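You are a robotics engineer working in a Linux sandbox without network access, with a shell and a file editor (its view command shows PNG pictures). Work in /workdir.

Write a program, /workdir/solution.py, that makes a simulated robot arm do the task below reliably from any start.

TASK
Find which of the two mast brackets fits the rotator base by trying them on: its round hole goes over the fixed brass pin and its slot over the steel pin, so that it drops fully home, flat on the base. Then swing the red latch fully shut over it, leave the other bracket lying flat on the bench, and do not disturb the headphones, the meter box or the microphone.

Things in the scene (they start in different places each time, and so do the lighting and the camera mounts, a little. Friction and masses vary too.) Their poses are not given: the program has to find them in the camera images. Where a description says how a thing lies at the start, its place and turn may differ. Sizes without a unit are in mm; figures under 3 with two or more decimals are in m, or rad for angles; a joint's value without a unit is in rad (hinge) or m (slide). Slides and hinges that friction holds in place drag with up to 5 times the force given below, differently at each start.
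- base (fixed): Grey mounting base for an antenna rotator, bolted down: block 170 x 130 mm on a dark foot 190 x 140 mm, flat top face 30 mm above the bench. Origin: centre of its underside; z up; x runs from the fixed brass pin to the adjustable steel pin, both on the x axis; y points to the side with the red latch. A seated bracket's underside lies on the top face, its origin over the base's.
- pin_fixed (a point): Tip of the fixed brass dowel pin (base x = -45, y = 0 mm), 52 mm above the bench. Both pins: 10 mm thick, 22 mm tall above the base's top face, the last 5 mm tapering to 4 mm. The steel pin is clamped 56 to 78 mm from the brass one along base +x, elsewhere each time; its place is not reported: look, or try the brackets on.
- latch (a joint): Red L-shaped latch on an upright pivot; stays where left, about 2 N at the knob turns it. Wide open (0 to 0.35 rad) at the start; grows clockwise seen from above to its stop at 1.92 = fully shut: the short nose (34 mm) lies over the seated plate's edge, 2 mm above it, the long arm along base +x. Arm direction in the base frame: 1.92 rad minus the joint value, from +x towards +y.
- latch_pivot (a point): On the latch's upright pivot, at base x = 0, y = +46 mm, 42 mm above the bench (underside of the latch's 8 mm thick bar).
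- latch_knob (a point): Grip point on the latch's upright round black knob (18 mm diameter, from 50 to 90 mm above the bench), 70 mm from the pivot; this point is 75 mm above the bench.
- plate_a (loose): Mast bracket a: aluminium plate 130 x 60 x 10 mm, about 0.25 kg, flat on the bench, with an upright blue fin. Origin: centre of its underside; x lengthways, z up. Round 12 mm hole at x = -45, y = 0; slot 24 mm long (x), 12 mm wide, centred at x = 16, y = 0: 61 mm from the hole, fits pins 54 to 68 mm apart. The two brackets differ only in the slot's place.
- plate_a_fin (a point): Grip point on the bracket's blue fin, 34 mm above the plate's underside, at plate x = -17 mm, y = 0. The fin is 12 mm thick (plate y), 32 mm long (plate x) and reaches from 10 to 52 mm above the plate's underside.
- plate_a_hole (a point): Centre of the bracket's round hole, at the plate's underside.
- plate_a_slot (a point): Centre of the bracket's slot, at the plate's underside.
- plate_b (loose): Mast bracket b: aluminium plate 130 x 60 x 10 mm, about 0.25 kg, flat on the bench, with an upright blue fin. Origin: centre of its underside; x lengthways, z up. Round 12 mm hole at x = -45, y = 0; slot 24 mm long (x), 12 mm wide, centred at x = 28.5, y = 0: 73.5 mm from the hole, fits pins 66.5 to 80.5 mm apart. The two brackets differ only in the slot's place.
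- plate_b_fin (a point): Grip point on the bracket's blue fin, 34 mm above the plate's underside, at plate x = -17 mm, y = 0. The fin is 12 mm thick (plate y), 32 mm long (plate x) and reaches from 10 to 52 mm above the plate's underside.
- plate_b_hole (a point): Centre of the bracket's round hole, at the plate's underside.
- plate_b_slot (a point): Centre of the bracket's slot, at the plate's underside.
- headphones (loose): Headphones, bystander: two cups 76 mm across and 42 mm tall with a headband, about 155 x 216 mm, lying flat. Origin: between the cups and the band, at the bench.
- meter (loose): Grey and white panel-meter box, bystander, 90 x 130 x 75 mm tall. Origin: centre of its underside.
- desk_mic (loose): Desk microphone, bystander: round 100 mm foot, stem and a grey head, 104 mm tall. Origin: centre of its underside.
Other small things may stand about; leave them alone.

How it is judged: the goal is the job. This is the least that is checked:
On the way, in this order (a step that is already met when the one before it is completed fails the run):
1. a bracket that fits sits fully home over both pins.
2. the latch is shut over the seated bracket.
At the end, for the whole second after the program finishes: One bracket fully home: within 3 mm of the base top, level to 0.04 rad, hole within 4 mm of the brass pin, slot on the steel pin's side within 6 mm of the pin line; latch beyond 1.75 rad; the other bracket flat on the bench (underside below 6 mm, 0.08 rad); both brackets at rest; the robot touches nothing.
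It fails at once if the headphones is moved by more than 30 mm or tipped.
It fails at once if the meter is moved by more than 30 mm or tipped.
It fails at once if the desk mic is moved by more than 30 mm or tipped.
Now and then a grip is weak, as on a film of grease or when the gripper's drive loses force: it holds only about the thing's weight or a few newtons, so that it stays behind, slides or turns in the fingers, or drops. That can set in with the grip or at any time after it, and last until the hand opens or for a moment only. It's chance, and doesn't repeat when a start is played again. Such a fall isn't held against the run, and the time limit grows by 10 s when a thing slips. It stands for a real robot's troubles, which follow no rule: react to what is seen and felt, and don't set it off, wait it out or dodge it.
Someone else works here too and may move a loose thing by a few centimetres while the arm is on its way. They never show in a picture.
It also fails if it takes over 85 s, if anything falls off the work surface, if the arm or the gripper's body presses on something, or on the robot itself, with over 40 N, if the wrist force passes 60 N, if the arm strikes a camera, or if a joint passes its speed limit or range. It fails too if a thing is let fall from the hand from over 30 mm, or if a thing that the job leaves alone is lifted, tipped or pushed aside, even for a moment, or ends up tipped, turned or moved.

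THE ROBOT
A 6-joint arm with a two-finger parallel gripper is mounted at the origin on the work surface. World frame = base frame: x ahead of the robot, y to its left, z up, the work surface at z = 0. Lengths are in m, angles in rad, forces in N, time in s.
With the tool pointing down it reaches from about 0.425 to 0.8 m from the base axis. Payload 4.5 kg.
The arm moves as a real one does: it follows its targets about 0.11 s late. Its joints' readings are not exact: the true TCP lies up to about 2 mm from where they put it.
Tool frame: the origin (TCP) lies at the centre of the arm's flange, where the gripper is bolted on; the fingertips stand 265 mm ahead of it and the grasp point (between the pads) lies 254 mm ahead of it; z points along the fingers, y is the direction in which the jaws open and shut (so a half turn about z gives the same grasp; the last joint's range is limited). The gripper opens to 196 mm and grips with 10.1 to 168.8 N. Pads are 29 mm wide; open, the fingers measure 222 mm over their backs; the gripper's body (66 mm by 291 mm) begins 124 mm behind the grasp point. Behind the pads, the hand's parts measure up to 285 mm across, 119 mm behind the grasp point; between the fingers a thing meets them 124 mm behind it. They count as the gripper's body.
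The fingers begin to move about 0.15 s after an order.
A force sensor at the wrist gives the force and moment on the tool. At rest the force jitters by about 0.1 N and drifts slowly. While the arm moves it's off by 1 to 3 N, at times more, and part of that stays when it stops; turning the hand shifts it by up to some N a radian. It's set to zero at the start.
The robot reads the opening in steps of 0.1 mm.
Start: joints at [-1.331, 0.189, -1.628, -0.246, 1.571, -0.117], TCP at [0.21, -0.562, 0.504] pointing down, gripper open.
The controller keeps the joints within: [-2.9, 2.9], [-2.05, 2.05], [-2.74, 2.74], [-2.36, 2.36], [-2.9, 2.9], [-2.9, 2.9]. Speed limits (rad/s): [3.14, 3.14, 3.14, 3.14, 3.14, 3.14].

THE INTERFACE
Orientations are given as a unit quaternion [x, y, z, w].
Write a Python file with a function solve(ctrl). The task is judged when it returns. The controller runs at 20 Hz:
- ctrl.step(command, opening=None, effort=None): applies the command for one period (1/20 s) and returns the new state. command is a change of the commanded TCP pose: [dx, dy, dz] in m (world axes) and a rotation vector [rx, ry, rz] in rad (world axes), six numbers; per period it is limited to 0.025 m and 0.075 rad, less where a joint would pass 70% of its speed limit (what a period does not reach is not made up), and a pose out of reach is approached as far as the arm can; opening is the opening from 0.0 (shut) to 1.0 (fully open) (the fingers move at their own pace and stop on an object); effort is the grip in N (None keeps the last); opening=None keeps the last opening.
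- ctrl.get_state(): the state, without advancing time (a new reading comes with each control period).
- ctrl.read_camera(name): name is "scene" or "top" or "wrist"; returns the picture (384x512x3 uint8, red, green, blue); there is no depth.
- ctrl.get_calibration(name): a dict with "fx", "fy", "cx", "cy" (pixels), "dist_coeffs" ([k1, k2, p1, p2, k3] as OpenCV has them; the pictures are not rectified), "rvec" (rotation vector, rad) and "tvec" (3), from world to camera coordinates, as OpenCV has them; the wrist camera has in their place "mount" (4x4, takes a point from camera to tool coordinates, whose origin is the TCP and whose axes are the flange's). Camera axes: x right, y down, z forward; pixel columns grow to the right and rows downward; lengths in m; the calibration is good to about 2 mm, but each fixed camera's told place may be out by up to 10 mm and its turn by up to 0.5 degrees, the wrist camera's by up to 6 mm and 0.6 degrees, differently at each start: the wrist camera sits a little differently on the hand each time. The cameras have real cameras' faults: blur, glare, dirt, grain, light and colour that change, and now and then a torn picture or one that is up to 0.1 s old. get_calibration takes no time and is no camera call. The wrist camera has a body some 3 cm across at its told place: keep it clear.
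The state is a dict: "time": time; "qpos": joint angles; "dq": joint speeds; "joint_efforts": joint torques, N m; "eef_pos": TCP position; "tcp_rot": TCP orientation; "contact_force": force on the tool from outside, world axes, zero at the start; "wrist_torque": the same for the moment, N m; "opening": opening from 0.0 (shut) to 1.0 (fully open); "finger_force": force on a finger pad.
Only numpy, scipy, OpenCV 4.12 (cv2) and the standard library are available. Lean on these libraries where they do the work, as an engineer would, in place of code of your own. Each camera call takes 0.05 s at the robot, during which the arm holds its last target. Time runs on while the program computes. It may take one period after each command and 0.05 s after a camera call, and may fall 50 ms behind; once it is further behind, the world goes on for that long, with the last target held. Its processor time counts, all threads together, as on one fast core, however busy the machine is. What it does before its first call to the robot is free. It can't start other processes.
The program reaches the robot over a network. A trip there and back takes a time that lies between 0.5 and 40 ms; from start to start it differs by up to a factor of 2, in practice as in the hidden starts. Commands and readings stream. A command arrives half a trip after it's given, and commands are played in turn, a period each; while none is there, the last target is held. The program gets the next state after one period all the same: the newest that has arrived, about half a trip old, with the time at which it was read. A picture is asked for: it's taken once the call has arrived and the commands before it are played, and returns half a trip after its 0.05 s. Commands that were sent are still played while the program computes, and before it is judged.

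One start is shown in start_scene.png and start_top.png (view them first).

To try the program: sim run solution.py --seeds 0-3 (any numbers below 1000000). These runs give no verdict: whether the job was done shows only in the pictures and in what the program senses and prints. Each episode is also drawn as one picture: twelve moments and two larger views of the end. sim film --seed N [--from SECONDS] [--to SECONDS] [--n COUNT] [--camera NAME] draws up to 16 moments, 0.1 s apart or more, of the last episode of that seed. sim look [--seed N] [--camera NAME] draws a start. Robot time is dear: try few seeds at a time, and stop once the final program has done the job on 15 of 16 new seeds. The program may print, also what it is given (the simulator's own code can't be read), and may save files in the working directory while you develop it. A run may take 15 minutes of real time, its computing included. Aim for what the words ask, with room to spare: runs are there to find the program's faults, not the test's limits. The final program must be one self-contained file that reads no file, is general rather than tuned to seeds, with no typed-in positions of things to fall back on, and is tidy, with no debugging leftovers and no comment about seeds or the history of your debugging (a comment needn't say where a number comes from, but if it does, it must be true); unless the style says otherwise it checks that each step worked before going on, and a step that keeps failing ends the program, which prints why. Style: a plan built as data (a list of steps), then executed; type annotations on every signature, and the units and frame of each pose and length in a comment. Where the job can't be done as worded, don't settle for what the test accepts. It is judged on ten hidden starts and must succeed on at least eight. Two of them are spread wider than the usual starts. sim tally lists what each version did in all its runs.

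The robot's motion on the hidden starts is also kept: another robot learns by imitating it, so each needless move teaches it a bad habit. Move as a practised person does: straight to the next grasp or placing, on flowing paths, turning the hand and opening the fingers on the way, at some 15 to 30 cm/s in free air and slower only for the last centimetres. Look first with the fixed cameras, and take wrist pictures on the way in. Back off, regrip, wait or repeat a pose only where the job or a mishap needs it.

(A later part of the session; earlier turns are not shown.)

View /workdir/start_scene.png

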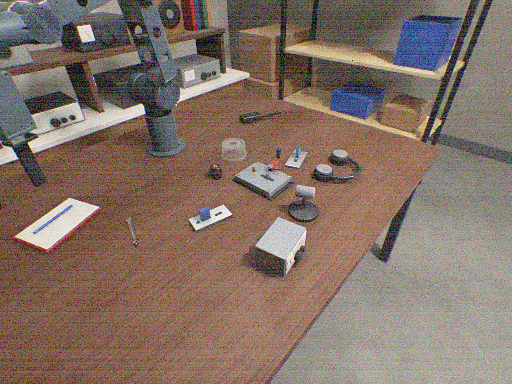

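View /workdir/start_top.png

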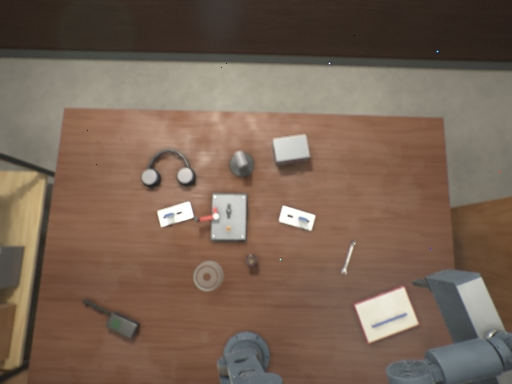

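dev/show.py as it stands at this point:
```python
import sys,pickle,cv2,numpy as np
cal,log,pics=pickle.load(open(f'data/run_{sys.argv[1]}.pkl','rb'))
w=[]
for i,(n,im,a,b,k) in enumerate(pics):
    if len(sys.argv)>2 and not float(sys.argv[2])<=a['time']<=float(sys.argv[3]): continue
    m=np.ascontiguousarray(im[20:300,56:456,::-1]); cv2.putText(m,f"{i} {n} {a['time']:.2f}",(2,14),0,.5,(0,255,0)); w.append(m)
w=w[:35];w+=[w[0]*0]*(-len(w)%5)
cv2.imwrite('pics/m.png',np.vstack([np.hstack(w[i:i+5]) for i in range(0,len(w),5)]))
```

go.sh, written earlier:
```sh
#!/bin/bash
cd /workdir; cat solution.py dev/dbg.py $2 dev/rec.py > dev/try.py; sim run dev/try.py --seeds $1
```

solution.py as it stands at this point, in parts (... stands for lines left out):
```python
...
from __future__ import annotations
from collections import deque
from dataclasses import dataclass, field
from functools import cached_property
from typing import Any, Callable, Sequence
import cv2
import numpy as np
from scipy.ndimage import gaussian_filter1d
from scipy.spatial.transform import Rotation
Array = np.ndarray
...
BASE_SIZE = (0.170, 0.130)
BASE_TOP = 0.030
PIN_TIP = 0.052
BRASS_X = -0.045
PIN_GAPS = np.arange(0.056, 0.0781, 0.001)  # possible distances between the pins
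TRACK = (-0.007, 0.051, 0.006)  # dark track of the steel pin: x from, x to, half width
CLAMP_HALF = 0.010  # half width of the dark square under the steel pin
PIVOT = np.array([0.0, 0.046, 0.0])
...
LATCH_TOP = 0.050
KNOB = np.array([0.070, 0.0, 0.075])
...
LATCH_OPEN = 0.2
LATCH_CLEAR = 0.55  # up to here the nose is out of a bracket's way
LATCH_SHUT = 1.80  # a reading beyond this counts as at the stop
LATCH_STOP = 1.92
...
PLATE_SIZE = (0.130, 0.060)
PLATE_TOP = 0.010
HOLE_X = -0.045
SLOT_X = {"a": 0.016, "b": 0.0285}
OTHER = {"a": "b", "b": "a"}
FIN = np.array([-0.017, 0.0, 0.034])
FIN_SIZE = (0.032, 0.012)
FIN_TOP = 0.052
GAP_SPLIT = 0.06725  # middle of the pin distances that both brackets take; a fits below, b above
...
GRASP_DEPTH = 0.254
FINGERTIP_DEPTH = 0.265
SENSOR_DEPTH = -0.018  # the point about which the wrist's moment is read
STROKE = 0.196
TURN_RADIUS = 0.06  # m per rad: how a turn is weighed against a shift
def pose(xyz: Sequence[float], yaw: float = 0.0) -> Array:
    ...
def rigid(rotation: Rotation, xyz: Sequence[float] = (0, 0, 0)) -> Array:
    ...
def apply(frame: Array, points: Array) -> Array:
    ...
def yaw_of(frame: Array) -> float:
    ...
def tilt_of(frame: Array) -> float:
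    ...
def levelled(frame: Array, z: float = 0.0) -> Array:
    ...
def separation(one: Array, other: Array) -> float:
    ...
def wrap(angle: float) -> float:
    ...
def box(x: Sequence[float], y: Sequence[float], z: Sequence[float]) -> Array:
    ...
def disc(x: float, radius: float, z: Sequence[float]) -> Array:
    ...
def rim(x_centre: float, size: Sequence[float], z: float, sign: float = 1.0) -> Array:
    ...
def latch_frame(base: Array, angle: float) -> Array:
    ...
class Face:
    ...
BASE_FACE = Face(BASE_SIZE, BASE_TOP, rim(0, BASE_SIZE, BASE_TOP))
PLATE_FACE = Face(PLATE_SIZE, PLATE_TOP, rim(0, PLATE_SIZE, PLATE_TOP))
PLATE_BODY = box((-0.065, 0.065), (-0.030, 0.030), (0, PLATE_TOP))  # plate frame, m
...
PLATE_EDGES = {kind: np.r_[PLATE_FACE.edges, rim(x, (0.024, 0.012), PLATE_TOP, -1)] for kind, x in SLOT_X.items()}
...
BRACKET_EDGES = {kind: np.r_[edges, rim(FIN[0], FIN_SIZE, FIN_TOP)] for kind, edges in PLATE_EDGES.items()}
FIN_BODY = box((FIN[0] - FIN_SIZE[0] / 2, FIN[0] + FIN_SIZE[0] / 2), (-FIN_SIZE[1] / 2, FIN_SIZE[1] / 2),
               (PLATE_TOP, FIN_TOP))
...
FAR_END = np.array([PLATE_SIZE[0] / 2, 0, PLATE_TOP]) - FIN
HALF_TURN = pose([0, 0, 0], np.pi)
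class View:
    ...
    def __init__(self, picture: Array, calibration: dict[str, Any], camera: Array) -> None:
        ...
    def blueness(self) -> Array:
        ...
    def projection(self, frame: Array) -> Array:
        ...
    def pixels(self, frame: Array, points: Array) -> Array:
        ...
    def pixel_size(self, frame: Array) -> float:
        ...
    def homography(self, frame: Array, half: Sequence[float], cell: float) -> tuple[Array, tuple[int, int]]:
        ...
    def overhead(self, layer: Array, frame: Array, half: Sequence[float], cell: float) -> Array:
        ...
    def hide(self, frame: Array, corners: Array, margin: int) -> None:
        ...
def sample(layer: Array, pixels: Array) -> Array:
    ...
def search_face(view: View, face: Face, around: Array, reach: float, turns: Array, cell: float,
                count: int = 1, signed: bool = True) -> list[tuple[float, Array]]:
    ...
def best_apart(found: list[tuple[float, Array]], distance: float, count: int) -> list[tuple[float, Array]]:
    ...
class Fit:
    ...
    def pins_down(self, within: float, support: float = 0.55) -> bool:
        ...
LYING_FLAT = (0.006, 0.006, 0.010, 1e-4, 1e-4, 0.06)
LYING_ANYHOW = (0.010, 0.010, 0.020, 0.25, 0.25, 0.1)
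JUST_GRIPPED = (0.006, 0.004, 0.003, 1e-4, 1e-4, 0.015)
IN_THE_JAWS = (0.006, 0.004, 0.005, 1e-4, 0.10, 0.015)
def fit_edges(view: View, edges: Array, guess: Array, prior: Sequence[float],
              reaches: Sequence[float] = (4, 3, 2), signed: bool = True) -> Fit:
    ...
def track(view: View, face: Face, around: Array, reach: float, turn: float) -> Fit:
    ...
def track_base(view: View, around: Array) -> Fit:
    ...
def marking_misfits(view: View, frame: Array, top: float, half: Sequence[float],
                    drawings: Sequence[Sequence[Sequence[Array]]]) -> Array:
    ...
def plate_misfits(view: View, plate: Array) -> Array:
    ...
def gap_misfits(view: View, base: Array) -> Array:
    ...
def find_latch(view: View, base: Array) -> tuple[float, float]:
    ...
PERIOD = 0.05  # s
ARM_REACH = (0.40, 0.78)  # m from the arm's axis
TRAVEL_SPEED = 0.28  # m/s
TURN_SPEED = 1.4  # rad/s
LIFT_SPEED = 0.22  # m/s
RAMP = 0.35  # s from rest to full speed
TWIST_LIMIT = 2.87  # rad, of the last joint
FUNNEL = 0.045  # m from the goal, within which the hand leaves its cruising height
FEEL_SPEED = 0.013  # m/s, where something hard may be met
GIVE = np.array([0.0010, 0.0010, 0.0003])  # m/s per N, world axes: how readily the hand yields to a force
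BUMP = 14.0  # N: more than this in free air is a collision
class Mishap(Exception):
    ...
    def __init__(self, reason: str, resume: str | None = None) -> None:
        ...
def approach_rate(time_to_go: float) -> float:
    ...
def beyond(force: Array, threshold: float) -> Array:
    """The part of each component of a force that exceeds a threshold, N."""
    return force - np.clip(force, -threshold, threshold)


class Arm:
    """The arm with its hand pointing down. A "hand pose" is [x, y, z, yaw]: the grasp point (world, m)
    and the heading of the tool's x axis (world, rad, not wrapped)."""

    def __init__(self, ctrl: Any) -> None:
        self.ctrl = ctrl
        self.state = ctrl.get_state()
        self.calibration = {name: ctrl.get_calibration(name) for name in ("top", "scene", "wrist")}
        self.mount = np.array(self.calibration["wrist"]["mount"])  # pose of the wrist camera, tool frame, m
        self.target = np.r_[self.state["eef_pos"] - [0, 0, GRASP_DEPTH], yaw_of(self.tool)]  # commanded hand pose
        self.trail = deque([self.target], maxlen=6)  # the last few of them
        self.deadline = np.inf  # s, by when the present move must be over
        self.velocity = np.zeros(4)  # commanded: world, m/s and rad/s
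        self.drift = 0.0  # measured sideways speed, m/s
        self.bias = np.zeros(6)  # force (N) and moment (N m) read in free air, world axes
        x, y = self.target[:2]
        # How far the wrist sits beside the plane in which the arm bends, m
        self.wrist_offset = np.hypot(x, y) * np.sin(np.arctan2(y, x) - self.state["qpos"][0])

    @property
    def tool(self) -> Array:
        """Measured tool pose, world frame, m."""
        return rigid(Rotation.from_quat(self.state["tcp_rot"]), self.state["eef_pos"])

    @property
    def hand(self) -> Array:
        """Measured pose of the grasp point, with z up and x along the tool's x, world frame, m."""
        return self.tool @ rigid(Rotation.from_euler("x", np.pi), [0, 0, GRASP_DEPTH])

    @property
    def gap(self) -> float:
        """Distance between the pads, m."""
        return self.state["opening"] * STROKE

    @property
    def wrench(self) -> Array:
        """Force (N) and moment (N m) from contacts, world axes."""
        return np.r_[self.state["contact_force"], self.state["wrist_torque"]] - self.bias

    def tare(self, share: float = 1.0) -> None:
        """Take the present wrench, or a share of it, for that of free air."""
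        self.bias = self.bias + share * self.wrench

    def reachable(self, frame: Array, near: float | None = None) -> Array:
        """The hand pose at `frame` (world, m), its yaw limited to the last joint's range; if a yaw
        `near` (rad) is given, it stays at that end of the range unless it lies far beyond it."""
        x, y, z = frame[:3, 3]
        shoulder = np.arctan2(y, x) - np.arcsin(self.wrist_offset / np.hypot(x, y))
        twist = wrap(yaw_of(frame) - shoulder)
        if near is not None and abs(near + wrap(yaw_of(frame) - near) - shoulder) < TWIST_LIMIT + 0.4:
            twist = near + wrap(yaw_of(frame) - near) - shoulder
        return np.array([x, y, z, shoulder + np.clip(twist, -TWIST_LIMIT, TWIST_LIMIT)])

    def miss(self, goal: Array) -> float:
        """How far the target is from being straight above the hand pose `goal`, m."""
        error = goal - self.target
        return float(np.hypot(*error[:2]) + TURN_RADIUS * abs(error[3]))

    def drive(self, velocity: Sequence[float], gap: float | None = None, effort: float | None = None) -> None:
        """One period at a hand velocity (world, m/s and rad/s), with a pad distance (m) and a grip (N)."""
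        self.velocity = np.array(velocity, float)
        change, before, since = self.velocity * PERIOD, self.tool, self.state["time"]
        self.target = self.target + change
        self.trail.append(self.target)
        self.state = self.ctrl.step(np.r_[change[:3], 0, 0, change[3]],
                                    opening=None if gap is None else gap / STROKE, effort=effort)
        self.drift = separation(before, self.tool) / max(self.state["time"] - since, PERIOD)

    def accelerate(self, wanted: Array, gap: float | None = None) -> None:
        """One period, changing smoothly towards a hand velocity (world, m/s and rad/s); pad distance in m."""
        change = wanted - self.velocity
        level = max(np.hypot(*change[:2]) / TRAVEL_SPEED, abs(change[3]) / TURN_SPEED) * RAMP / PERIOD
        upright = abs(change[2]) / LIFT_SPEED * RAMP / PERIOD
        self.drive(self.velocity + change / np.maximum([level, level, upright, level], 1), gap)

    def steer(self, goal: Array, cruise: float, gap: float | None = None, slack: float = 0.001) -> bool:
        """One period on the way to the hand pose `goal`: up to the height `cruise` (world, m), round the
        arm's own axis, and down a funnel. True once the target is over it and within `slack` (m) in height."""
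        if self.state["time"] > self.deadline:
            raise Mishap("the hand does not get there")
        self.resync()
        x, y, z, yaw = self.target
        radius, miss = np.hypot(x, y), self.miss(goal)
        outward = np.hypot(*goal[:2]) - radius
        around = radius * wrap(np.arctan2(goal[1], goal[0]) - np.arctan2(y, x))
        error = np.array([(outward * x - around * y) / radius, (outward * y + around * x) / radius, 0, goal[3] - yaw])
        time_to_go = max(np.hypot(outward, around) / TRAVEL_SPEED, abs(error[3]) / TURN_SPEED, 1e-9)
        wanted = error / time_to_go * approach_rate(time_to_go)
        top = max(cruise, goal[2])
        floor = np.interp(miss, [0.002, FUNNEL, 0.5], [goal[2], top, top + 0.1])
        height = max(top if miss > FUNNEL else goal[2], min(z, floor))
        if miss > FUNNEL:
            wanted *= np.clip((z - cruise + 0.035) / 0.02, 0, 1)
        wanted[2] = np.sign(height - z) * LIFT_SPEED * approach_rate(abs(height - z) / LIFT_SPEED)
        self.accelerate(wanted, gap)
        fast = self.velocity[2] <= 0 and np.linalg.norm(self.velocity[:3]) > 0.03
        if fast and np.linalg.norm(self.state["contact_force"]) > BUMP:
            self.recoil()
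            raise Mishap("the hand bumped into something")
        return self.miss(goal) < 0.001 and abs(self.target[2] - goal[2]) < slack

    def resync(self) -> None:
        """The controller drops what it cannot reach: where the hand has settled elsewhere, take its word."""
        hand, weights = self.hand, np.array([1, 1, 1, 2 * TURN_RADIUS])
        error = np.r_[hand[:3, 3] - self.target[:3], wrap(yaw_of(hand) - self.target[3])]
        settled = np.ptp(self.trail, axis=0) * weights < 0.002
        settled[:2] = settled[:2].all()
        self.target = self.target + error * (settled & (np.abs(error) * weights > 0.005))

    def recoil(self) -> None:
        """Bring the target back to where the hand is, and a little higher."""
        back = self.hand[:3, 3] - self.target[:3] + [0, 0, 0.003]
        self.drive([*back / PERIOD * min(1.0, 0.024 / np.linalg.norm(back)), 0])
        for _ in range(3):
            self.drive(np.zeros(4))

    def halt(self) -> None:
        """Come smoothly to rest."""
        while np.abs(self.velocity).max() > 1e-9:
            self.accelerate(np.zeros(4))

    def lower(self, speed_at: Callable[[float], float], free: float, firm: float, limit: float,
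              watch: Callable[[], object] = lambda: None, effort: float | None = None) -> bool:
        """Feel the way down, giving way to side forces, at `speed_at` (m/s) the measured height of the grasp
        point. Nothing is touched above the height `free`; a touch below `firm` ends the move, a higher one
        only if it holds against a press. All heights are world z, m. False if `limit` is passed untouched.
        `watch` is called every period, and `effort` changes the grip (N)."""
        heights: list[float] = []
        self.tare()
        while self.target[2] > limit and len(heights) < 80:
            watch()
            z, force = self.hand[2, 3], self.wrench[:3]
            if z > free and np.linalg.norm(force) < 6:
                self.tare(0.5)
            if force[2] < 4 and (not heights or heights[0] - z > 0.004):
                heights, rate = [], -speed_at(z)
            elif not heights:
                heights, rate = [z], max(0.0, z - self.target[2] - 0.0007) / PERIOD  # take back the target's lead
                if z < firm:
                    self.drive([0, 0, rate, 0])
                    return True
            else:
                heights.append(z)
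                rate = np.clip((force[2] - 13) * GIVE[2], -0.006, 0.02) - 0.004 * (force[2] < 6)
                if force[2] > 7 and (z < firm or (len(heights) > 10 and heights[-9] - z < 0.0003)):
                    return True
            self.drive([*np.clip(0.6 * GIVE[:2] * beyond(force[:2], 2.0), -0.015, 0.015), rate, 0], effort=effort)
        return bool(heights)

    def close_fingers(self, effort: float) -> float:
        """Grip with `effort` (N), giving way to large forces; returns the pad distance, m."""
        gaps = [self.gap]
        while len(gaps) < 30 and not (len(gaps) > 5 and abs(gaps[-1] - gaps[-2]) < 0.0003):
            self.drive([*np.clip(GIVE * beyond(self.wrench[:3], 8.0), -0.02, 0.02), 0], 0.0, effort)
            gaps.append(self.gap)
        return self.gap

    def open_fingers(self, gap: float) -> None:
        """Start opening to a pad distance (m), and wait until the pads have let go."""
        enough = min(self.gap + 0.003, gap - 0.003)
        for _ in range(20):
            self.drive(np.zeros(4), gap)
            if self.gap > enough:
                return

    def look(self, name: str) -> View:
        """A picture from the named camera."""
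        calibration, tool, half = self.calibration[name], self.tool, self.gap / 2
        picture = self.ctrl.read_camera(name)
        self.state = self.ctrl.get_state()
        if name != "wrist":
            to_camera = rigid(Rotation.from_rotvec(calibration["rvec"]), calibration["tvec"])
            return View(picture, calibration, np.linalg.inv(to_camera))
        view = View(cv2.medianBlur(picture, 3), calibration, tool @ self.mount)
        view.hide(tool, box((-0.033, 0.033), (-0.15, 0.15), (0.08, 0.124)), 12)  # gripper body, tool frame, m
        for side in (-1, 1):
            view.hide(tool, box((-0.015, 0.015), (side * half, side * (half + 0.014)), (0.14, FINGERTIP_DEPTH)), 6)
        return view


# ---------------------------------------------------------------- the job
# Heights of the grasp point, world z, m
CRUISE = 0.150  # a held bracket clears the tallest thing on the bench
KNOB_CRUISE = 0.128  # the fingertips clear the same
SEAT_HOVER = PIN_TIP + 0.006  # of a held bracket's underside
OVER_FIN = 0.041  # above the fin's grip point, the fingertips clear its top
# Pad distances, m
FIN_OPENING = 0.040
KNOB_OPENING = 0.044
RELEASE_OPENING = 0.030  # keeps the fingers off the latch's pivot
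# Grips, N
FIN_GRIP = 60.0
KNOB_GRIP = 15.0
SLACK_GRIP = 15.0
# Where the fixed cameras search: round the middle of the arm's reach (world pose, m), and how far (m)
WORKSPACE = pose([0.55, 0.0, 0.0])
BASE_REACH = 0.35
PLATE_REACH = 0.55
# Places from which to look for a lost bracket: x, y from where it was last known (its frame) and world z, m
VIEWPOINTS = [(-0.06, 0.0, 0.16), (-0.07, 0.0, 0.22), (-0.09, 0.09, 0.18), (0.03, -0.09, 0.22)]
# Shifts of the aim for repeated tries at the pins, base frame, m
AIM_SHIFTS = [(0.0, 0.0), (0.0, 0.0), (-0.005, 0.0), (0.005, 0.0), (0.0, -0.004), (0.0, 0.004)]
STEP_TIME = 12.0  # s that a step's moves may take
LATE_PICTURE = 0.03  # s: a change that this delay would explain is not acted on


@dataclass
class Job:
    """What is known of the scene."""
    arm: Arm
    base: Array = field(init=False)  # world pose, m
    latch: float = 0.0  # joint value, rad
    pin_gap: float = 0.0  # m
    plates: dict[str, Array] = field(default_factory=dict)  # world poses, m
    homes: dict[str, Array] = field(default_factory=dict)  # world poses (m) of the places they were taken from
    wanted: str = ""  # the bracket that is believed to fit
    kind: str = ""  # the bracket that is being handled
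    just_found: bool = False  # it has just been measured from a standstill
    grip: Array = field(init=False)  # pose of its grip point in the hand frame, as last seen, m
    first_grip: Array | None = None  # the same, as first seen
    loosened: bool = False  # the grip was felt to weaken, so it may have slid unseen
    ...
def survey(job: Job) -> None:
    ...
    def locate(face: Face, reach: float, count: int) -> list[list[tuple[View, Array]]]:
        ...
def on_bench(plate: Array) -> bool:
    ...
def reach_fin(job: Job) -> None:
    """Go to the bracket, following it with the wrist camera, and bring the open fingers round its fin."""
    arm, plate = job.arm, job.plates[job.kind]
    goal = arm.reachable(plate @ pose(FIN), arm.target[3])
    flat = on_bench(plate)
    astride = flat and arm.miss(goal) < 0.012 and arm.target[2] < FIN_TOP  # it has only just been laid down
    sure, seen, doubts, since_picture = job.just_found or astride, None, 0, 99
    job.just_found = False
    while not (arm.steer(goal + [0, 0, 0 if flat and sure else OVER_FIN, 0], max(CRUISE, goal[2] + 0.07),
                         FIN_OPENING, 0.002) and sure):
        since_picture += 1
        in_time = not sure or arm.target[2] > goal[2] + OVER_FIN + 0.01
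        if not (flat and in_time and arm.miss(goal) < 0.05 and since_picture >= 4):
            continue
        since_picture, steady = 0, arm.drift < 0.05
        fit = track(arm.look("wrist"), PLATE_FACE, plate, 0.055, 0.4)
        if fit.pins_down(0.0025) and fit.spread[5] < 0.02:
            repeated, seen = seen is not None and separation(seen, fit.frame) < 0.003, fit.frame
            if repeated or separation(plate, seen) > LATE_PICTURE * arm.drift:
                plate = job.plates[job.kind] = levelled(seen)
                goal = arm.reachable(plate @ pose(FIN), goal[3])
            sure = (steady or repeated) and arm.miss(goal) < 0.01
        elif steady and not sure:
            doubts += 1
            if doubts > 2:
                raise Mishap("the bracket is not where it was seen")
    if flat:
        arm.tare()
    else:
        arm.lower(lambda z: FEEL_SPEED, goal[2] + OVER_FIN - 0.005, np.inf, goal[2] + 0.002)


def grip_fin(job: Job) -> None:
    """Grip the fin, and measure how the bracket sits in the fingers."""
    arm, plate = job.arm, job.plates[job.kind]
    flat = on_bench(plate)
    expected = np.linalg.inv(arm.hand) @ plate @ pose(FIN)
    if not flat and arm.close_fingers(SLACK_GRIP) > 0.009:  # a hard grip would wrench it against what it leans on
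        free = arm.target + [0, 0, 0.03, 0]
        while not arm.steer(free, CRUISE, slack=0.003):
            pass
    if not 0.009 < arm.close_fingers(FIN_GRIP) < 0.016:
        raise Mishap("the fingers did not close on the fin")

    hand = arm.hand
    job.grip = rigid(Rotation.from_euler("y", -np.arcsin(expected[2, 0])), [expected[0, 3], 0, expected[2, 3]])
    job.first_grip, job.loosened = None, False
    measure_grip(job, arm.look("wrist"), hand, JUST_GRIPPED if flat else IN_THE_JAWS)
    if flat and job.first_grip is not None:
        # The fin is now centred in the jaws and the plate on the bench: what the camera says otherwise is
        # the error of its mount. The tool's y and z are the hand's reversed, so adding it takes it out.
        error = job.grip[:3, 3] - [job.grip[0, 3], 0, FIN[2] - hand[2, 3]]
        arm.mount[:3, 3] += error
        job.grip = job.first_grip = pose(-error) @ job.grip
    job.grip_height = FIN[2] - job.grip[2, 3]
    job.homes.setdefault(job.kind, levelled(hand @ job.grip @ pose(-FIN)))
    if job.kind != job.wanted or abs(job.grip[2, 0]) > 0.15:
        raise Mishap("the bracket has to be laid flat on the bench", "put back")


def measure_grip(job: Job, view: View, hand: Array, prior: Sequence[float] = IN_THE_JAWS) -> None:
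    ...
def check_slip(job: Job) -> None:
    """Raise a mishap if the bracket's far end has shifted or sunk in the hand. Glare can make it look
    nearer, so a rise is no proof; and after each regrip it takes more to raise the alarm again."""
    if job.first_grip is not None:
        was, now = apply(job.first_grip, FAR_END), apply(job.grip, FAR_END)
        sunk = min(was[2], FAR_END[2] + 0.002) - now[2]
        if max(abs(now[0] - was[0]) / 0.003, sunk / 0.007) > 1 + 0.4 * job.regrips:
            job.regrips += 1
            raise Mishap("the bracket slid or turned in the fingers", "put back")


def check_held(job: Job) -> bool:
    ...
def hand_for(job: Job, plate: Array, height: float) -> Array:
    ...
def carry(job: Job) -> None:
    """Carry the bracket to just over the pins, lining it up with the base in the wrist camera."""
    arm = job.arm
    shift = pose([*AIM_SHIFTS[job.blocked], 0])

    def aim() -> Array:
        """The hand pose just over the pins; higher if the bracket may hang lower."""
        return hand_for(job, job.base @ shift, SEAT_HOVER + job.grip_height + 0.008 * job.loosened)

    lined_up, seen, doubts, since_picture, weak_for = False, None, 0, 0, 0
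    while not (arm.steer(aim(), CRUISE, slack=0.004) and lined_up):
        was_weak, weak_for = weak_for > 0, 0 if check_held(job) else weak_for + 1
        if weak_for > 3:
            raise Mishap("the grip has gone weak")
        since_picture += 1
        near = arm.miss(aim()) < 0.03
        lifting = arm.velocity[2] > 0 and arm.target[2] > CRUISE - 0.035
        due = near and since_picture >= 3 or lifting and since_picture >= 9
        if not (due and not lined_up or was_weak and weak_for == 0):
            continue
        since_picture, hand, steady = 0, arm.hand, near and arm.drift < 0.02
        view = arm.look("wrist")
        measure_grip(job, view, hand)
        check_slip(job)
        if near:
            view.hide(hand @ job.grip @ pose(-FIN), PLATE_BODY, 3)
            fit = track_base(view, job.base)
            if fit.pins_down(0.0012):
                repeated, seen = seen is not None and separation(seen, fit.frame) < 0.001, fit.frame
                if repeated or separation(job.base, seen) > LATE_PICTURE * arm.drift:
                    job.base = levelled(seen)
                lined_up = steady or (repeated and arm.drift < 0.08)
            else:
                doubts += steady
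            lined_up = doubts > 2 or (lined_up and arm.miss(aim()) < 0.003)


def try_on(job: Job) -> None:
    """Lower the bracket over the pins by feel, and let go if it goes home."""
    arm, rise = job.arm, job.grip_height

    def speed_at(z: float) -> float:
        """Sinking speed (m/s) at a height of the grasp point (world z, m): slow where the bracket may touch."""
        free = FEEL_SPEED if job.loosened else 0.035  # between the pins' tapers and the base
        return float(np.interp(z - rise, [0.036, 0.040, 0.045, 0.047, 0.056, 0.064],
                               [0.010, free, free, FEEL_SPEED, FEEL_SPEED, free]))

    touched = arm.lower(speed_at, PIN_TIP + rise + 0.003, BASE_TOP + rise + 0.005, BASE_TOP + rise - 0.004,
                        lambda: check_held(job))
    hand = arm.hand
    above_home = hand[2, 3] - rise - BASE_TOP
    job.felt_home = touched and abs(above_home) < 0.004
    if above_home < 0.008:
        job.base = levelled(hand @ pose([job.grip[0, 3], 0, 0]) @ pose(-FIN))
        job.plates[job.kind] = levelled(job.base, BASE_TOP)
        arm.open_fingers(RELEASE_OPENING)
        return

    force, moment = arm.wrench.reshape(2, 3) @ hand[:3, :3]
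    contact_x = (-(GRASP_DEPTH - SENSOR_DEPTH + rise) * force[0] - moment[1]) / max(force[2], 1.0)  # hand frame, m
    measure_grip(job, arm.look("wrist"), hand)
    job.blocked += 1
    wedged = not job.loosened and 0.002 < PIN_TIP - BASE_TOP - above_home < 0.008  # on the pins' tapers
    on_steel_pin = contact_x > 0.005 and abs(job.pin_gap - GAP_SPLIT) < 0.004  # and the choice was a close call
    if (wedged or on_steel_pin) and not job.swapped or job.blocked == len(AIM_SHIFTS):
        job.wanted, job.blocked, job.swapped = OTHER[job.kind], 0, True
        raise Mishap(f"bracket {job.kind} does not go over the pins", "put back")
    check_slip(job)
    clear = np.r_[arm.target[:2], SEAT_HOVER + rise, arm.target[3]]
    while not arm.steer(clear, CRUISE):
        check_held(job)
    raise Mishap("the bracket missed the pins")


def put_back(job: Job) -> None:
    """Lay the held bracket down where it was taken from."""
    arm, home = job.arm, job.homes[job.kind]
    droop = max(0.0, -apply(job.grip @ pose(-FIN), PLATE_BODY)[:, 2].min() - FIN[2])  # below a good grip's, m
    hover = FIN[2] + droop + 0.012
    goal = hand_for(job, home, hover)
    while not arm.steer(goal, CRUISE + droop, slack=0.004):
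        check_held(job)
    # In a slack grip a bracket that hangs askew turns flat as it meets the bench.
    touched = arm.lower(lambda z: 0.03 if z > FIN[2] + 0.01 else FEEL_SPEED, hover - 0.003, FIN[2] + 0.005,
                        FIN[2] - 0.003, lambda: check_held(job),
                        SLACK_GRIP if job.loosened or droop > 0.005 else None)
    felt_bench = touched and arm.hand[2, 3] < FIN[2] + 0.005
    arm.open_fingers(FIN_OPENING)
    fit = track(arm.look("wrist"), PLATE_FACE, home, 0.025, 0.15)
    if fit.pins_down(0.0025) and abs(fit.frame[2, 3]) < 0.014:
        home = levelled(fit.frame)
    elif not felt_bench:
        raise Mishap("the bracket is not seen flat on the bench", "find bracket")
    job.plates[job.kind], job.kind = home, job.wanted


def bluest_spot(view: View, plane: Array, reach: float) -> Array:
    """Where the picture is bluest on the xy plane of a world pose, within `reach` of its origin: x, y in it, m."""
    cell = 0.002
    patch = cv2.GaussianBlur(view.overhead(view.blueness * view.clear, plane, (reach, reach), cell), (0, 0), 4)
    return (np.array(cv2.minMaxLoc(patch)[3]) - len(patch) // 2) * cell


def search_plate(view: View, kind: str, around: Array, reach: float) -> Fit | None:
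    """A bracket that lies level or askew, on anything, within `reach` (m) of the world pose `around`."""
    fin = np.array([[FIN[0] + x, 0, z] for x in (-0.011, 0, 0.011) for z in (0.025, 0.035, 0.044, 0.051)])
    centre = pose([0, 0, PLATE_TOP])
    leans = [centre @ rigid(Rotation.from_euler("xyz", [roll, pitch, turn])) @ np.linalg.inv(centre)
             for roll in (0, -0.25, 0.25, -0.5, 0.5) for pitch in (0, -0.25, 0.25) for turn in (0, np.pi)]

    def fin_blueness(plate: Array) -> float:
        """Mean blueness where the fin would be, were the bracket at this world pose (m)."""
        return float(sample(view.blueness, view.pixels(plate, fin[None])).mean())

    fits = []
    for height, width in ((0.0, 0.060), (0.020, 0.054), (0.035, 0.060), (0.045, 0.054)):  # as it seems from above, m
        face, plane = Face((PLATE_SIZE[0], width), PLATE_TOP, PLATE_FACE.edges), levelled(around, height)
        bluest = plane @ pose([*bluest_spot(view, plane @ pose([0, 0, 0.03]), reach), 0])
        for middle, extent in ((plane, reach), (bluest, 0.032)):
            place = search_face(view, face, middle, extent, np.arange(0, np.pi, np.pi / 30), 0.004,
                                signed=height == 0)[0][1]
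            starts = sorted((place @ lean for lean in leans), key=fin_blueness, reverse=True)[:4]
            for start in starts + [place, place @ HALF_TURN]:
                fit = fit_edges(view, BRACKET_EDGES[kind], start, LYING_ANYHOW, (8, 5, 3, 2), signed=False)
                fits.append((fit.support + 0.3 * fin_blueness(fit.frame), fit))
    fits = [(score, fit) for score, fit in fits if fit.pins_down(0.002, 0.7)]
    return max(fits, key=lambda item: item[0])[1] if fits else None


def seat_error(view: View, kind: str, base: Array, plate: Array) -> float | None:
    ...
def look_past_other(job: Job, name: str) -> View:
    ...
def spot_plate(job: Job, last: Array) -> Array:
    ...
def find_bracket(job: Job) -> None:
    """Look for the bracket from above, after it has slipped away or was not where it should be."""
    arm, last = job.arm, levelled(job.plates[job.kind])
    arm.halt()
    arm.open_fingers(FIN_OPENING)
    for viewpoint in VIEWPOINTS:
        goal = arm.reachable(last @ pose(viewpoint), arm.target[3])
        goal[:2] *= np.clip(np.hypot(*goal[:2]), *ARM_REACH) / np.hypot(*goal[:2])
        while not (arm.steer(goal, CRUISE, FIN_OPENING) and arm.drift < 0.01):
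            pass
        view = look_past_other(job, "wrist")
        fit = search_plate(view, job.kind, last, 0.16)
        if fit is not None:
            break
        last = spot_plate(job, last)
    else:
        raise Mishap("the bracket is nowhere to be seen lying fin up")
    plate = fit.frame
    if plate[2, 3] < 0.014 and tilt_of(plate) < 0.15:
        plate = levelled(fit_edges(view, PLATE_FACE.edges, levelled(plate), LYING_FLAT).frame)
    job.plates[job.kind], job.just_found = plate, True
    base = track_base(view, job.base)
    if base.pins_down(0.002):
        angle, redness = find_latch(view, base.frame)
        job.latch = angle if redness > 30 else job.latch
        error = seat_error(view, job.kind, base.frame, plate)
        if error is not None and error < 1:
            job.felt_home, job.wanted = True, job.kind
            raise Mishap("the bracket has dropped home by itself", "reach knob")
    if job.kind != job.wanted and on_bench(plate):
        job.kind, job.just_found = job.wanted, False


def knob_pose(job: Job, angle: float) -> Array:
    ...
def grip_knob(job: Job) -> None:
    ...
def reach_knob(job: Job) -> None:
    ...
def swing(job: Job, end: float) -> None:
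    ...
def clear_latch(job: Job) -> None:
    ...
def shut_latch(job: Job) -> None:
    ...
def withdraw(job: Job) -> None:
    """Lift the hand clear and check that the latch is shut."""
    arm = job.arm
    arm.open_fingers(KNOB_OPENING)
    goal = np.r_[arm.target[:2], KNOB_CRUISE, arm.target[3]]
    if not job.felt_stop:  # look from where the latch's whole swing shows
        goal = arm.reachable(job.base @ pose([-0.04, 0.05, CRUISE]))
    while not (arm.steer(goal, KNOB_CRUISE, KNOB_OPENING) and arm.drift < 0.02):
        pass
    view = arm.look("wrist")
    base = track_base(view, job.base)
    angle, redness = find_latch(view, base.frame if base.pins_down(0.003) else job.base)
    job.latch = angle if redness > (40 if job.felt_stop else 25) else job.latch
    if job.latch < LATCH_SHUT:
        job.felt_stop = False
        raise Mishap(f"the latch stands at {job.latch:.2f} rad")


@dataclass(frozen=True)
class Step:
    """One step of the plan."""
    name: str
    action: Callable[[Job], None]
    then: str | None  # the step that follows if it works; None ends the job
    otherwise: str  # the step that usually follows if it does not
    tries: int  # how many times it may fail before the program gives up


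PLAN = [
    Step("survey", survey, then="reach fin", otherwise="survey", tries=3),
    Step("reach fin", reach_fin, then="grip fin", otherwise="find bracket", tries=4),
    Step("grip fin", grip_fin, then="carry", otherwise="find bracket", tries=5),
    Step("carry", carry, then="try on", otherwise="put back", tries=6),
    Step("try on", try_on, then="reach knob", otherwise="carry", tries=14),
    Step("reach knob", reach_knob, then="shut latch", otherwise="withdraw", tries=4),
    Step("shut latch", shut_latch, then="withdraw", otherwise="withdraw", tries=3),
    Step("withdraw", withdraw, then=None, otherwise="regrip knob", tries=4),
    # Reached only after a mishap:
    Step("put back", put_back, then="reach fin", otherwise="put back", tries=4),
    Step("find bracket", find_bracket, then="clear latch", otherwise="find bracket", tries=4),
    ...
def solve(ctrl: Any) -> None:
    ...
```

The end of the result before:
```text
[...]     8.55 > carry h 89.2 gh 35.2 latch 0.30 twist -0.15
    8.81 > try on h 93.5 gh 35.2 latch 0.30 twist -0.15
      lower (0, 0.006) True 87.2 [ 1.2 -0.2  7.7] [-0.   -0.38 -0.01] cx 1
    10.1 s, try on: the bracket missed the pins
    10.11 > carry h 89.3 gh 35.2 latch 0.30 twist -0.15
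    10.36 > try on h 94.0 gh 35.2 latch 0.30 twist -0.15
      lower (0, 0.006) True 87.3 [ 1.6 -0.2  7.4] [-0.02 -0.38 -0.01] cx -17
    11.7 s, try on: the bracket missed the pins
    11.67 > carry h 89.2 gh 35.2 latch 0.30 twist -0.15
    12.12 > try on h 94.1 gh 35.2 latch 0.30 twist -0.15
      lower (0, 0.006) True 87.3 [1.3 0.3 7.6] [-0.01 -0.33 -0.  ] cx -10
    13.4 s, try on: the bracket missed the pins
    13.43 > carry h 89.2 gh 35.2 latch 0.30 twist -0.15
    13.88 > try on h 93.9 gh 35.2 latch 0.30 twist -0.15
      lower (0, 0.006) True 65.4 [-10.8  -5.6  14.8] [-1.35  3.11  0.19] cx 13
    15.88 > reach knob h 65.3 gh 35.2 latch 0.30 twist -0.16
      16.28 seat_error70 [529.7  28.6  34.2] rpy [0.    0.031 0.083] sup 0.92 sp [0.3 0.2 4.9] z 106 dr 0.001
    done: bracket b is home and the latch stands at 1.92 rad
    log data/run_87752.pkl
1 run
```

```bash
cd /workdir; python3 dev/show.py 40386 11.5 14; cp pics/m.png pics/m2.png; python3 - <<'E'
import pickle
cal,log,pics=pickle.load(open('data/run_40386.pkl','rb'))
print([(round(l[3]['time'],2),round(l[3]['finger_force'])) for l in log if 12.5<l[3]['time']<13.6])
E
sim film --seed 12 --from 8 --to 24 --n 8 --camera wrist; cp $(ls -t pics/part_* | head -1) pics/p.png;sim film --seed 36 --from 6 --to 25.8 --n 12 --camera wrist; python3 -c "
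import cv2,numpy as np,glob,os
a=cv2.imread('pics/p.png');b=cv2.imread(max(glob.glob('pics/part_*'),key=os.path.getmtime));c=cv2.imread('pics/m2.png')
cv2.imwrite('pics/p.png',np.vstack([a,b,cv2.resize(c,None,fx=.6,fy=.6)]))"
```

View /workdir/pics/p.png

```text
[(12.53, 0), (12.58, 0), (12.63, 60), (12.68, 60), (12.78, 60), (12.83, 60), (12.88, 60), (12.93, 60), (12.98, 60), (13.03, 60), (13.08, 60), (13.13, 60), (13.18, 60), (13.23, 60), (13.28, 60), (13.38, 60), (13.43, 60), (13.48, 60), (13.53, 60), (13.58, 60)]
picture: /workdir/pics/part_3_12.png
picture: /workdir/pics/part_4_36.png
```

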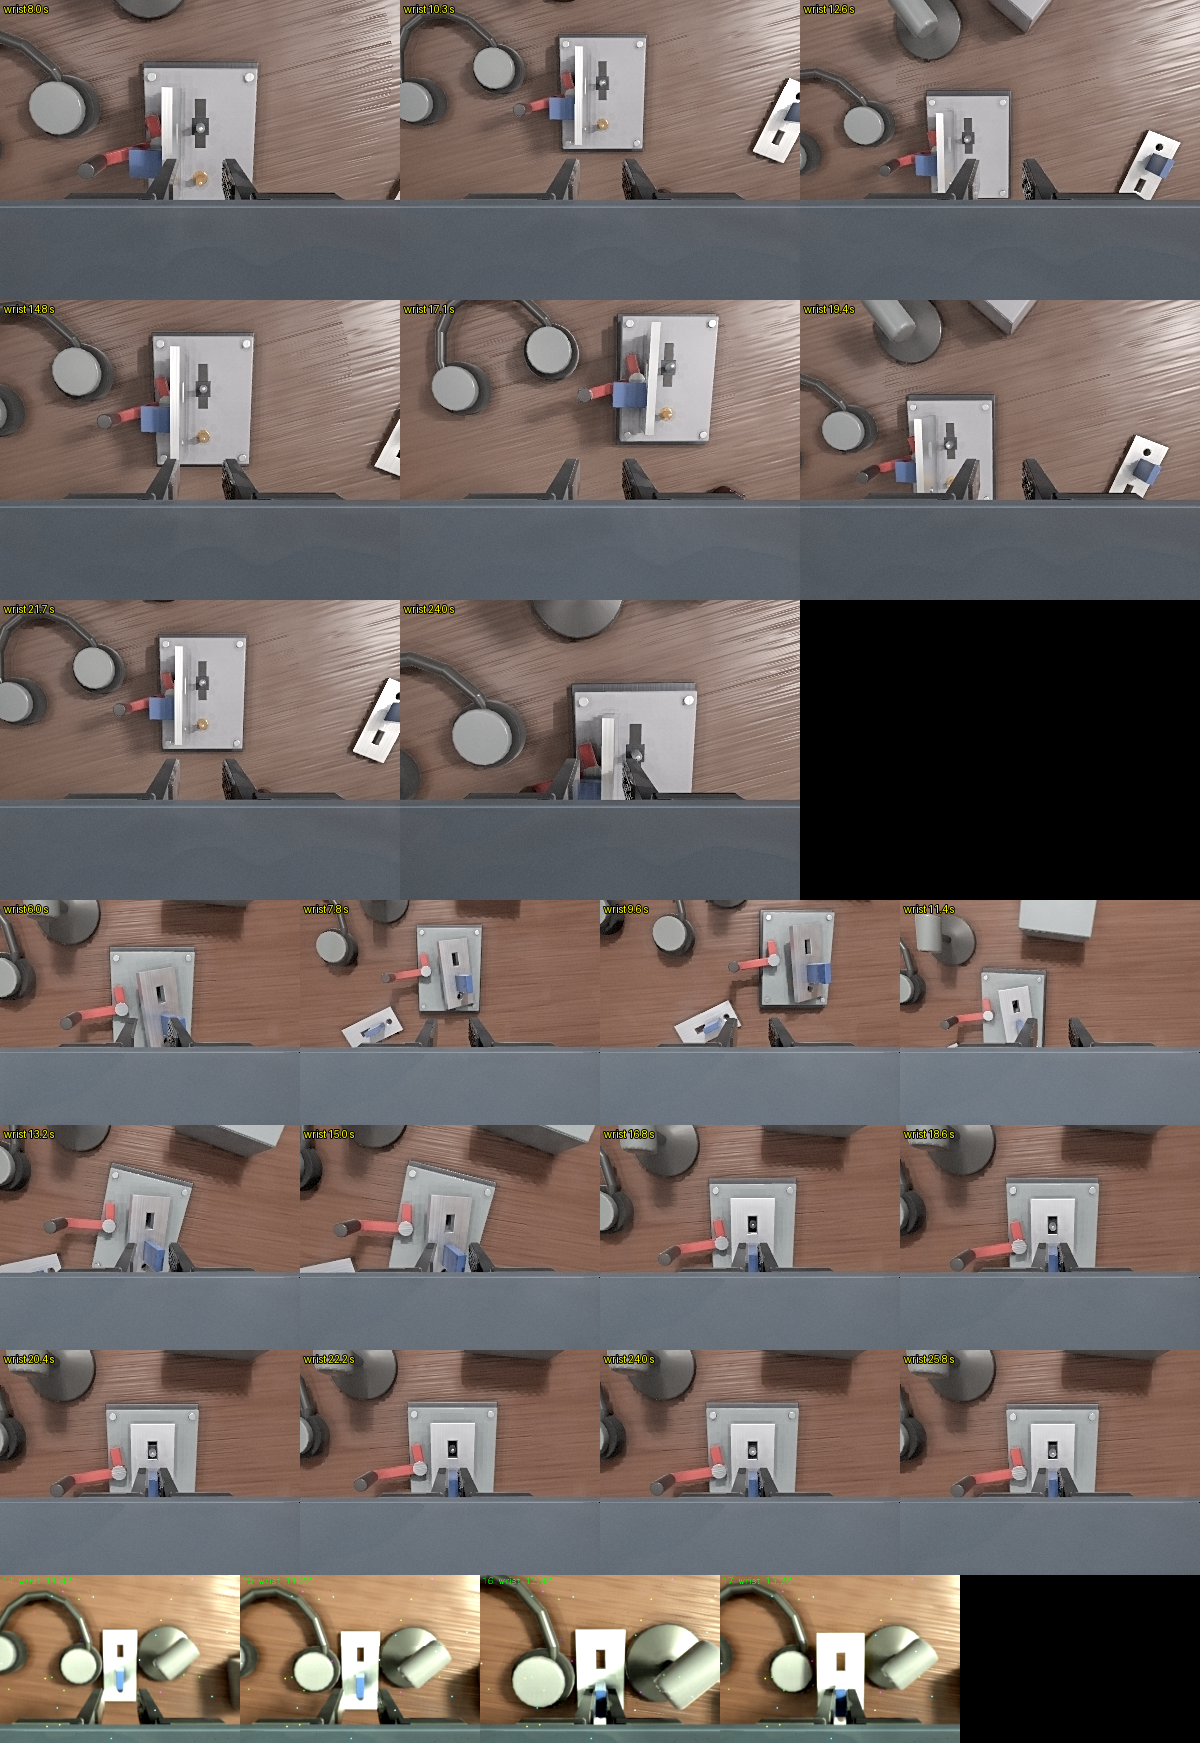

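```bash
cd /workdir; python3 - <<'E'
exec(open('dev/ed.py').read())
between("    def recoil","    def lower",'''    def halt(self) -> None:
        """Stop: in height at once, by taking back the target's lead, and sideways within four periods."""
        sideways = self.velocity * [1, 1, 0, 1]
        back = np.clip(self.hand[2, 3] - self.target[2], -0.022, 0.022) if abs(self.velocity[2]) > 0.005 else 0.0
        self.drive(0.7 * sideways + [0, 0, back / PERIOD, 0])
        for share in (0.4, 0.15, 0.0):
            self.drive(share * sideways)

''')
rep("            self.recoil()\n","            self.velocity[[0, 1, 3]] = 0\n            self.halt()\n")
between("    def accelerate","    def steer","")
rep('''        self.accelerate(wanted, gap)
''','''        change = wanted - self.velocity
        level = max(np.hypot(*change[:2]) / TRAVEL_SPEED, abs(change[3]) / TURN_SPEED) * RAMP / PERIOD
        upright = abs(change[2]) / LIFT_SPEED * RAMP / PERIOD
        self.drive(self.velocity + change / np.maximum([level, level, upright, level], 1), gap)
''')
between("    lined_up, seen, doubts, since_picture, weak_for","        if near:\n",'''    lined_up, seen, doubts, since_picture, firm = False, None, 0, 0, True
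    while not (arm.steer(aim(), CRUISE, slack=0.004) and lined_up):
        was_firm, firm = firm, check_held(job)
        near = arm.miss(aim()) < 0.03
        lifting = arm.velocity[2] > 0 and arm.target[2] > CRUISE - 0.035
        since_picture += 1
        if was_firm and not firm:
            arm.halt()
            firm = check_held(job)
            if not firm and not near:
                raise Mishap("the grip has gone weak")
        elif lined_up or not (near and since_picture >= 3 or lifting and since_picture >= 9):
            continue
        since_picture, hand, steady = 0, arm.hand, near and arm.drift < 0.02
        view = arm.look("wrist")
        measure_grip(job, view, hand)
        check_slip(job)
''')
between("\n    def speed_at(z","    hand = arm.hand\n    above_home",'''    over_pins = PIN_TIP + rise + 0.003  # world z of the grasp point, m
    touched = arm.lower(over_pins + 0.003, over_pins, BASE_TOP + rise + 0.005, BASE_TOP + rise - 0.004,
                        lambda: check_held(job))
''')
between("    def lower(self","        heights: list",'''    def lower(self, slow: float, free: float, firm: float, limit: float,
              watch: Callable[[], object] = lambda: None, effort: float | None = None) -> bool:
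        """Feel the way down, giving way to side forces; False if the height `limit` is passed untouched.
        Below `slow` the hand creeps, and above `free` it touches nothing. A touch below `firm` ends the
        move, a higher one only if it holds against a press. All are heights of the grasp point, world z, m.
        `watch` is called every period, and `effort` changes the grip (N)."""
''')
rep("heights, rate = [], -speed_at(z)","heights, rate = [], -FEEL_SPEED * (1 if z < slow else 2.2)")
rep("arm.lower(lambda z: FEEL_SPEED, goal[2] + OVER_FIN","arm.lower(np.inf, goal[2] + OVER_FIN")
between("    touched = arm.lower(lambda z: 0.03","    felt_bench",'''    touched = arm.lower(FIN[2] + 0.012, hover - 0.003, FIN[2] + 0.005, FIN[2] - 0.003, lambda: check_held(job),
                        SLACK_GRIP if job.loosened or droop > 0.004 else None)
''')
rep("    if above_home < 0.008:\n","    if above_home < 0.013:  # past the pins' tapers\n")
rep("    job.blocked += 1\n","    job.blocked += 1\n    check_slip(job)\n")
rep('''"put back")
    check_slip(job)
    clear =''','''"put back")
    clear =''')
rep("job.blocked == len(AIM_SHIFTS)","job.blocked >= len(AIM_SHIFTS)")
rep("AIM_SHIFTS[job.blocked]","AIM_SHIFTS[job.blocked % len(AIM_SHIFTS)]")
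rep("0.002 < PIN_TIP - BASE_TOP - above_home < 0.008","above_home < PIN_TIP - BASE_TOP - 0.002")
rep("if job.kind != job.wanted or abs(job.grip[2, 0]) > 0.15:","if job.kind != job.wanted or max(tilt_of(plate), tilt_of(job.grip)) > 0.12:")
rep("    job.first_grip, job.loosened = None, False\n","    job.first_grip, job.loosened = None, not flat\n")
rep("the grip was felt to weaken, so it may have slid unseen","it was gripped askew or the grip has weakened, so it may hang lower than it seems")
rep('''def search_plate(view: View, kind: str, around: Array, reach: float) -> Fit | None:
    """A bracket that lies level or askew, on anything, within `reach` (m) of the world pose `around`."""''','''def can_lie(base: Array, plate: Array) -> bool:
    """Whether a bracket at the world pose `plate` (m) stays out of the bench and of the base at `base`."""
    x, y, z = apply(np.linalg.inv(base) @ plate, np.r_[PLATE_BODY, [[0, 0, 0]]]).T
    over_base = (np.abs(x) < BASE_SIZE[0] / 2 - 0.01) & (np.abs(y) < BASE_SIZE[1] / 2 - 0.01)
    return bool(np.all(z > BASE_TOP * over_base - 0.014))


def search_plate(view: View, kind: str, base: Array, around: Array, reach: float) -> Fit | None:
    """A bracket that lies fin up, level or askew, within `reach` (m) of `around`; `base` and `around`
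    are world poses."""''')
rep("if fit.pins_down(0.002, 0.7)]\n    return max","if fit.pins_down(0.002, 0.7) and can_lie(base, fit.frame)]\n    return max")
rep("search_plate(view, job.kind, last, 0.16)","search_plate(view, job.kind, job.base, last, 0.16)")
rep('''Step("find bracket", find_bracket, then="clear latch", otherwise="find bracket", tries=4)''','''Step("find bracket", find_bracket, then="clear latch", otherwise="find bracket", tries=3)''')
save()
E
grep -n "tries=" solution.py
F='grep -v measure_grip\|track_base74\|reach_fin48\|drawn\|printed\|latch.\[\|grip.fin.h\|withdraw.h\|shut.latch.h'
(cat dev/inj_drop.py; echo 'DISTS=[.05]') > dev/i.py; dev/go.sh 36-39 dev/i.py | $F
```

```text
1094:    Step("survey", survey, then="reach fin", otherwise="survey", tries=3),
1095:    Step("reach fin", reach_fin, then="grip fin", otherwise="find bracket", tries=4),
1096:    Step("grip fin", grip_fin, then="carry", otherwise="find bracket", tries=5),
1097:    Step("carry", carry, then="try on", otherwise="put back", tries=6),
1098:    Step("try on", try_on, then="reach knob", otherwise="carry", tries=14),
1099:    Step("reach knob", reach_knob, then="shut latch", otherwise="withdraw", tries=4),
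1100:    Step("shut latch", shut_latch, then="withdraw", otherwise="withdraw", tries=3),
1101:    Step("withdraw", withdraw, then=None, otherwise="regrip knob", tries=4),
1103:    Step("put back", put_back, then="reach fin", otherwise="put back", tries=4),
1104:    Step("find bracket", find_bracket, then="clear latch", otherwise="find bracket", tries=3),
1105:    Step("clear latch", clear_latch, then="reach fin", otherwise="find bracket", tries=2),
1106:    Step("regrip knob", grip_knob, then="shut latch", otherwise="withdraw", tries=3),
seed 36: ran (25.34 s, 0.49 s of it while the program computed)
  peaks (forces smoothed over 0.04 s; joint_speed as a share of its limit): {'wrist_N': 12.05, 'joint_speed': 0.39}
    0.00 > survey h 249.0 gh 34.0 latch 0.00 twist -0.12
    the pins look 70.1 mm apart: trying bracket b first
    0.11 > reach fin h 249.0 gh 34.0 latch 0.18 twist -0.12
    3.71 > carry h 36.1 gh 36.2 latch 0.18 twist -0.09
      DROP at 0.03 0.144 4.9667
    5.4 s, carry: the bracket slipped out of the fingers
    5.42 > find bracket h 135.9 gh 36.2 latch 0.18 twist -0.08
      FOUND (array([584.3, -27.5,  46.1]), array([ 0.46, -0.08,  0.07]), np.float64(0.91))
      6.47 seat_error70 [584.3 -27.5  46.1] rpy [ 0.463 -0.078  0.069] sup 0.91 sp [0.2 0.4 4.3] z 160 dr 0.010
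    6.47 > clear latch h 160.9 gh 36.2 latch 0.18 twist -0.09
    6.47 > reach fin h 160.9 gh 36.2 latch 0.18 twist -0.09
    11.4 s, grip fin: the bracket has to be laid flat on the bench
    11.43 > put back h 106.1 gh 37.4 latch 0.18 twist -0.27
      14.22 put_back48 [ 593.9 -164.     2.4] rpy [ 0.    -0.    -0.297] sup 1.00 sp [0.4 0.2 5.1] z 36 dr 0.002
    14.22 > reach fin h 36.3 gh 37.4 latch 0.18 twist -0.09
    14.72 > carry h 36.1 gh 36.1 latch 0.18 twist -0.09
    16.53 > try on h 105.1 gh 36.1 latch 0.18 twist -0.07
    18.98 > reach knob h 65.8 gh 36.1 latch 0.18 twist -0.07
      19.34 seat_error70 [591.3 -17.5  30.2] rpy [-0.    -0.023 -0.073] sup 1.00 sp [0.2 0.1 4. ] z 98 dr 0.001
    done: bracket b is home and the latch stands at 1.92 rad
    log data/run_31461.pkl
seed 37: ran (25.55 s, 5.44 s of it while the program computed)
  peaks (forces smoothed over 0.04 s; joint_speed as a share of its limit): {'wrist_N': 4.66, 'joint_speed': 0.29}
    0.00 > survey h 249.0 gh 34.0 latch 0.00 twist -0.12
    the pins look 63.4 mm apart: trying bracket a first
    0.11 > reach fin h 249.0 gh 34.0 latch 0.16 twist -0.12
    2.82 > carry h 35.3 gh 35.3 latch 0.16 twist 0.72
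      DROP at 0.034 0.146 5.125
    5.6 s, carry: the bracket slipped out of the fingers
    5.58 > find bracket h 137.5 gh 35.3 latch 0.16 twist -0.18
      FOUND None
      FOUND None
      FOUND None
      FOUND None
    11.5 s, find bracket: the bracket is nowhere to be seen lying fin up
    11.54 > find bracket h 220.8 gh 35.3 latch 0.16 twist -0.30
      FOUND None
      FOUND None
      FOUND None
      FOUND None
    17.8 s, find bracket: the bracket is nowhere to be seen lying fin up
    17.82 > find bracket h 220.8 gh 35.3 latch 0.16 twist -0.30
      FOUND None
      FOUND None
      FOUND None
      FOUND None
    24.1 s, find bracket: the bracket is nowhere to be seen lying fin up
    giving up: the step 'find bracket' keeps failing
    log data/run_62960.pkl
seed 38: ran (32.68 s, 0.43 s of it while the program computed)
  peaks (forces smoothed over 0.04 s; joint_speed as a share of its limit): {'wrist_N': 11.25, 'joint_speed': 0.4}; upsets: ['plate_a was moved 34 mm at 1.1 s']
    0.00 > survey h 249.0 gh 34.0 latch 0.00 twist -0.12
    the pins look 76.4 mm apart: trying bracket b first
    0.11 > reach fin h 249.0 gh 34.0 latch 0.00 twist -0.12
    5.67 > carry h 36.6 gh 36.6 latch 0.00 twist -1.84
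      DROP at 0.043 0.149 7.8667
    8.4 s, carry: the bracket slipped out of the fingers
    8.37 > find bracket h 147.9 gh 36.6 latch 0.00 twist -0.09
      FOUND (array([515.3,  86.1,  42.7]), array([-0.01,  0.19,  0.03]), np.float64(0.87))
      9.43 seat_error70 [515.3  86.1  43.3] rpy [-0.01   0.195  0.027] sup 0.87 sp [0.4 0.1 3. ] z 160 dr 0.001
    9.43 > clear latch h 160.9 gh 36.6 latch 0.02 twist -0.11
    9.43 > reach fin h 160.9 gh 36.6 latch 0.02 twist -0.11
    14.4 s, grip fin: the bracket has to be laid flat on the bench
    14.36 > put back h 110.1 gh 35.2 latch 0.02 twist 0.01
      20.06 put_back48 [437.3 368.6   0.8] rpy [ 0.    -0.     2.371] sup 1.00 sp [0.4 0.2 5.1] z 38 dr 0.001
    20.06 > reach fin h 37.5 gh 35.2 latch 0.02 twist -1.83
    20.62 > carry h 36.1 gh 36.1 latch 0.02 twist -1.82
    23.62 > try on h 96.9 gh 36.1 latch 0.02 twist -0.06
    26.02 > reach knob h 66.0 gh 36.1 latch 0.02 twist -0.08
      26.38 seat_error70 [508.6  83.   29.7] rpy [-0.     0.009  0.101] sup 0.95 sp [0.2 0.1 4.2] z 98 dr 0.001
    done: bracket b is home and the latch stands at 1.92 rad
    log data/run_79356.pkl
seed 39: ran (22.22 s, 0.78 s of it while the program computed)
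  peaks (forces smoothed over 0.04 s; joint_speed as a share of its limit): {'wrist_N': 10.9, 'joint_speed': 0.42}
    0.00 > survey h 249.0 gh 34.0 latch 0.00 twist -0.12
    the pins look 68.1 mm apart: trying bracket b first
    0.11 > reach fin h 249.0 gh 34.0 latch 0.28 twist -0.12
    3.46 > carry h 36.0 gh 36.0 latch 0.28 twist -0.39
      DROP at 0.036 0.145 4.8083
    5.3 s, carry: the bracket slipped out of the fingers
    5.27 > find bracket h 135.9 gh 36.0 latch 0.28 twist -0.08
      FOUND (array([572.6, -94.1,  29.8]), array([-0.  , -0.01, -0.8 ]), np.float64(0.99))
      6.37 seat_error70 [572.5 -94.   29.9] rpy [-0.005 -0.013 -0.804] sup 0.97 sp [0.1 0.1 3.2] z 160 dr 0.003
    6.37 > clear latch h 161.0 gh 36.0 latch 0.28 twist -0.10
    6.37 > reach fin h 161.0 gh 36.0 latch 0.28 twist -0.10
    11.74 > carry h 94.5 gh 37.0 latch 0.28 twist 0.54
    13.00 > try on h 115.3 gh 37.0 latch 0.28 twist -0.06
    15.85 > reach knob h 65.5 gh 37.0 latch 0.28 twist -0.08
      16.21 seat_error70 [584.9 -68.8  35.7] rpy [ 0.     0.028 -0.138] sup 0.95 sp [0.2 0.2 4.7] z 98 dr 0.001
    done: bracket b is home and the latch stands at 1.92 rad
    log data/run_8413.pkl
4 run
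```

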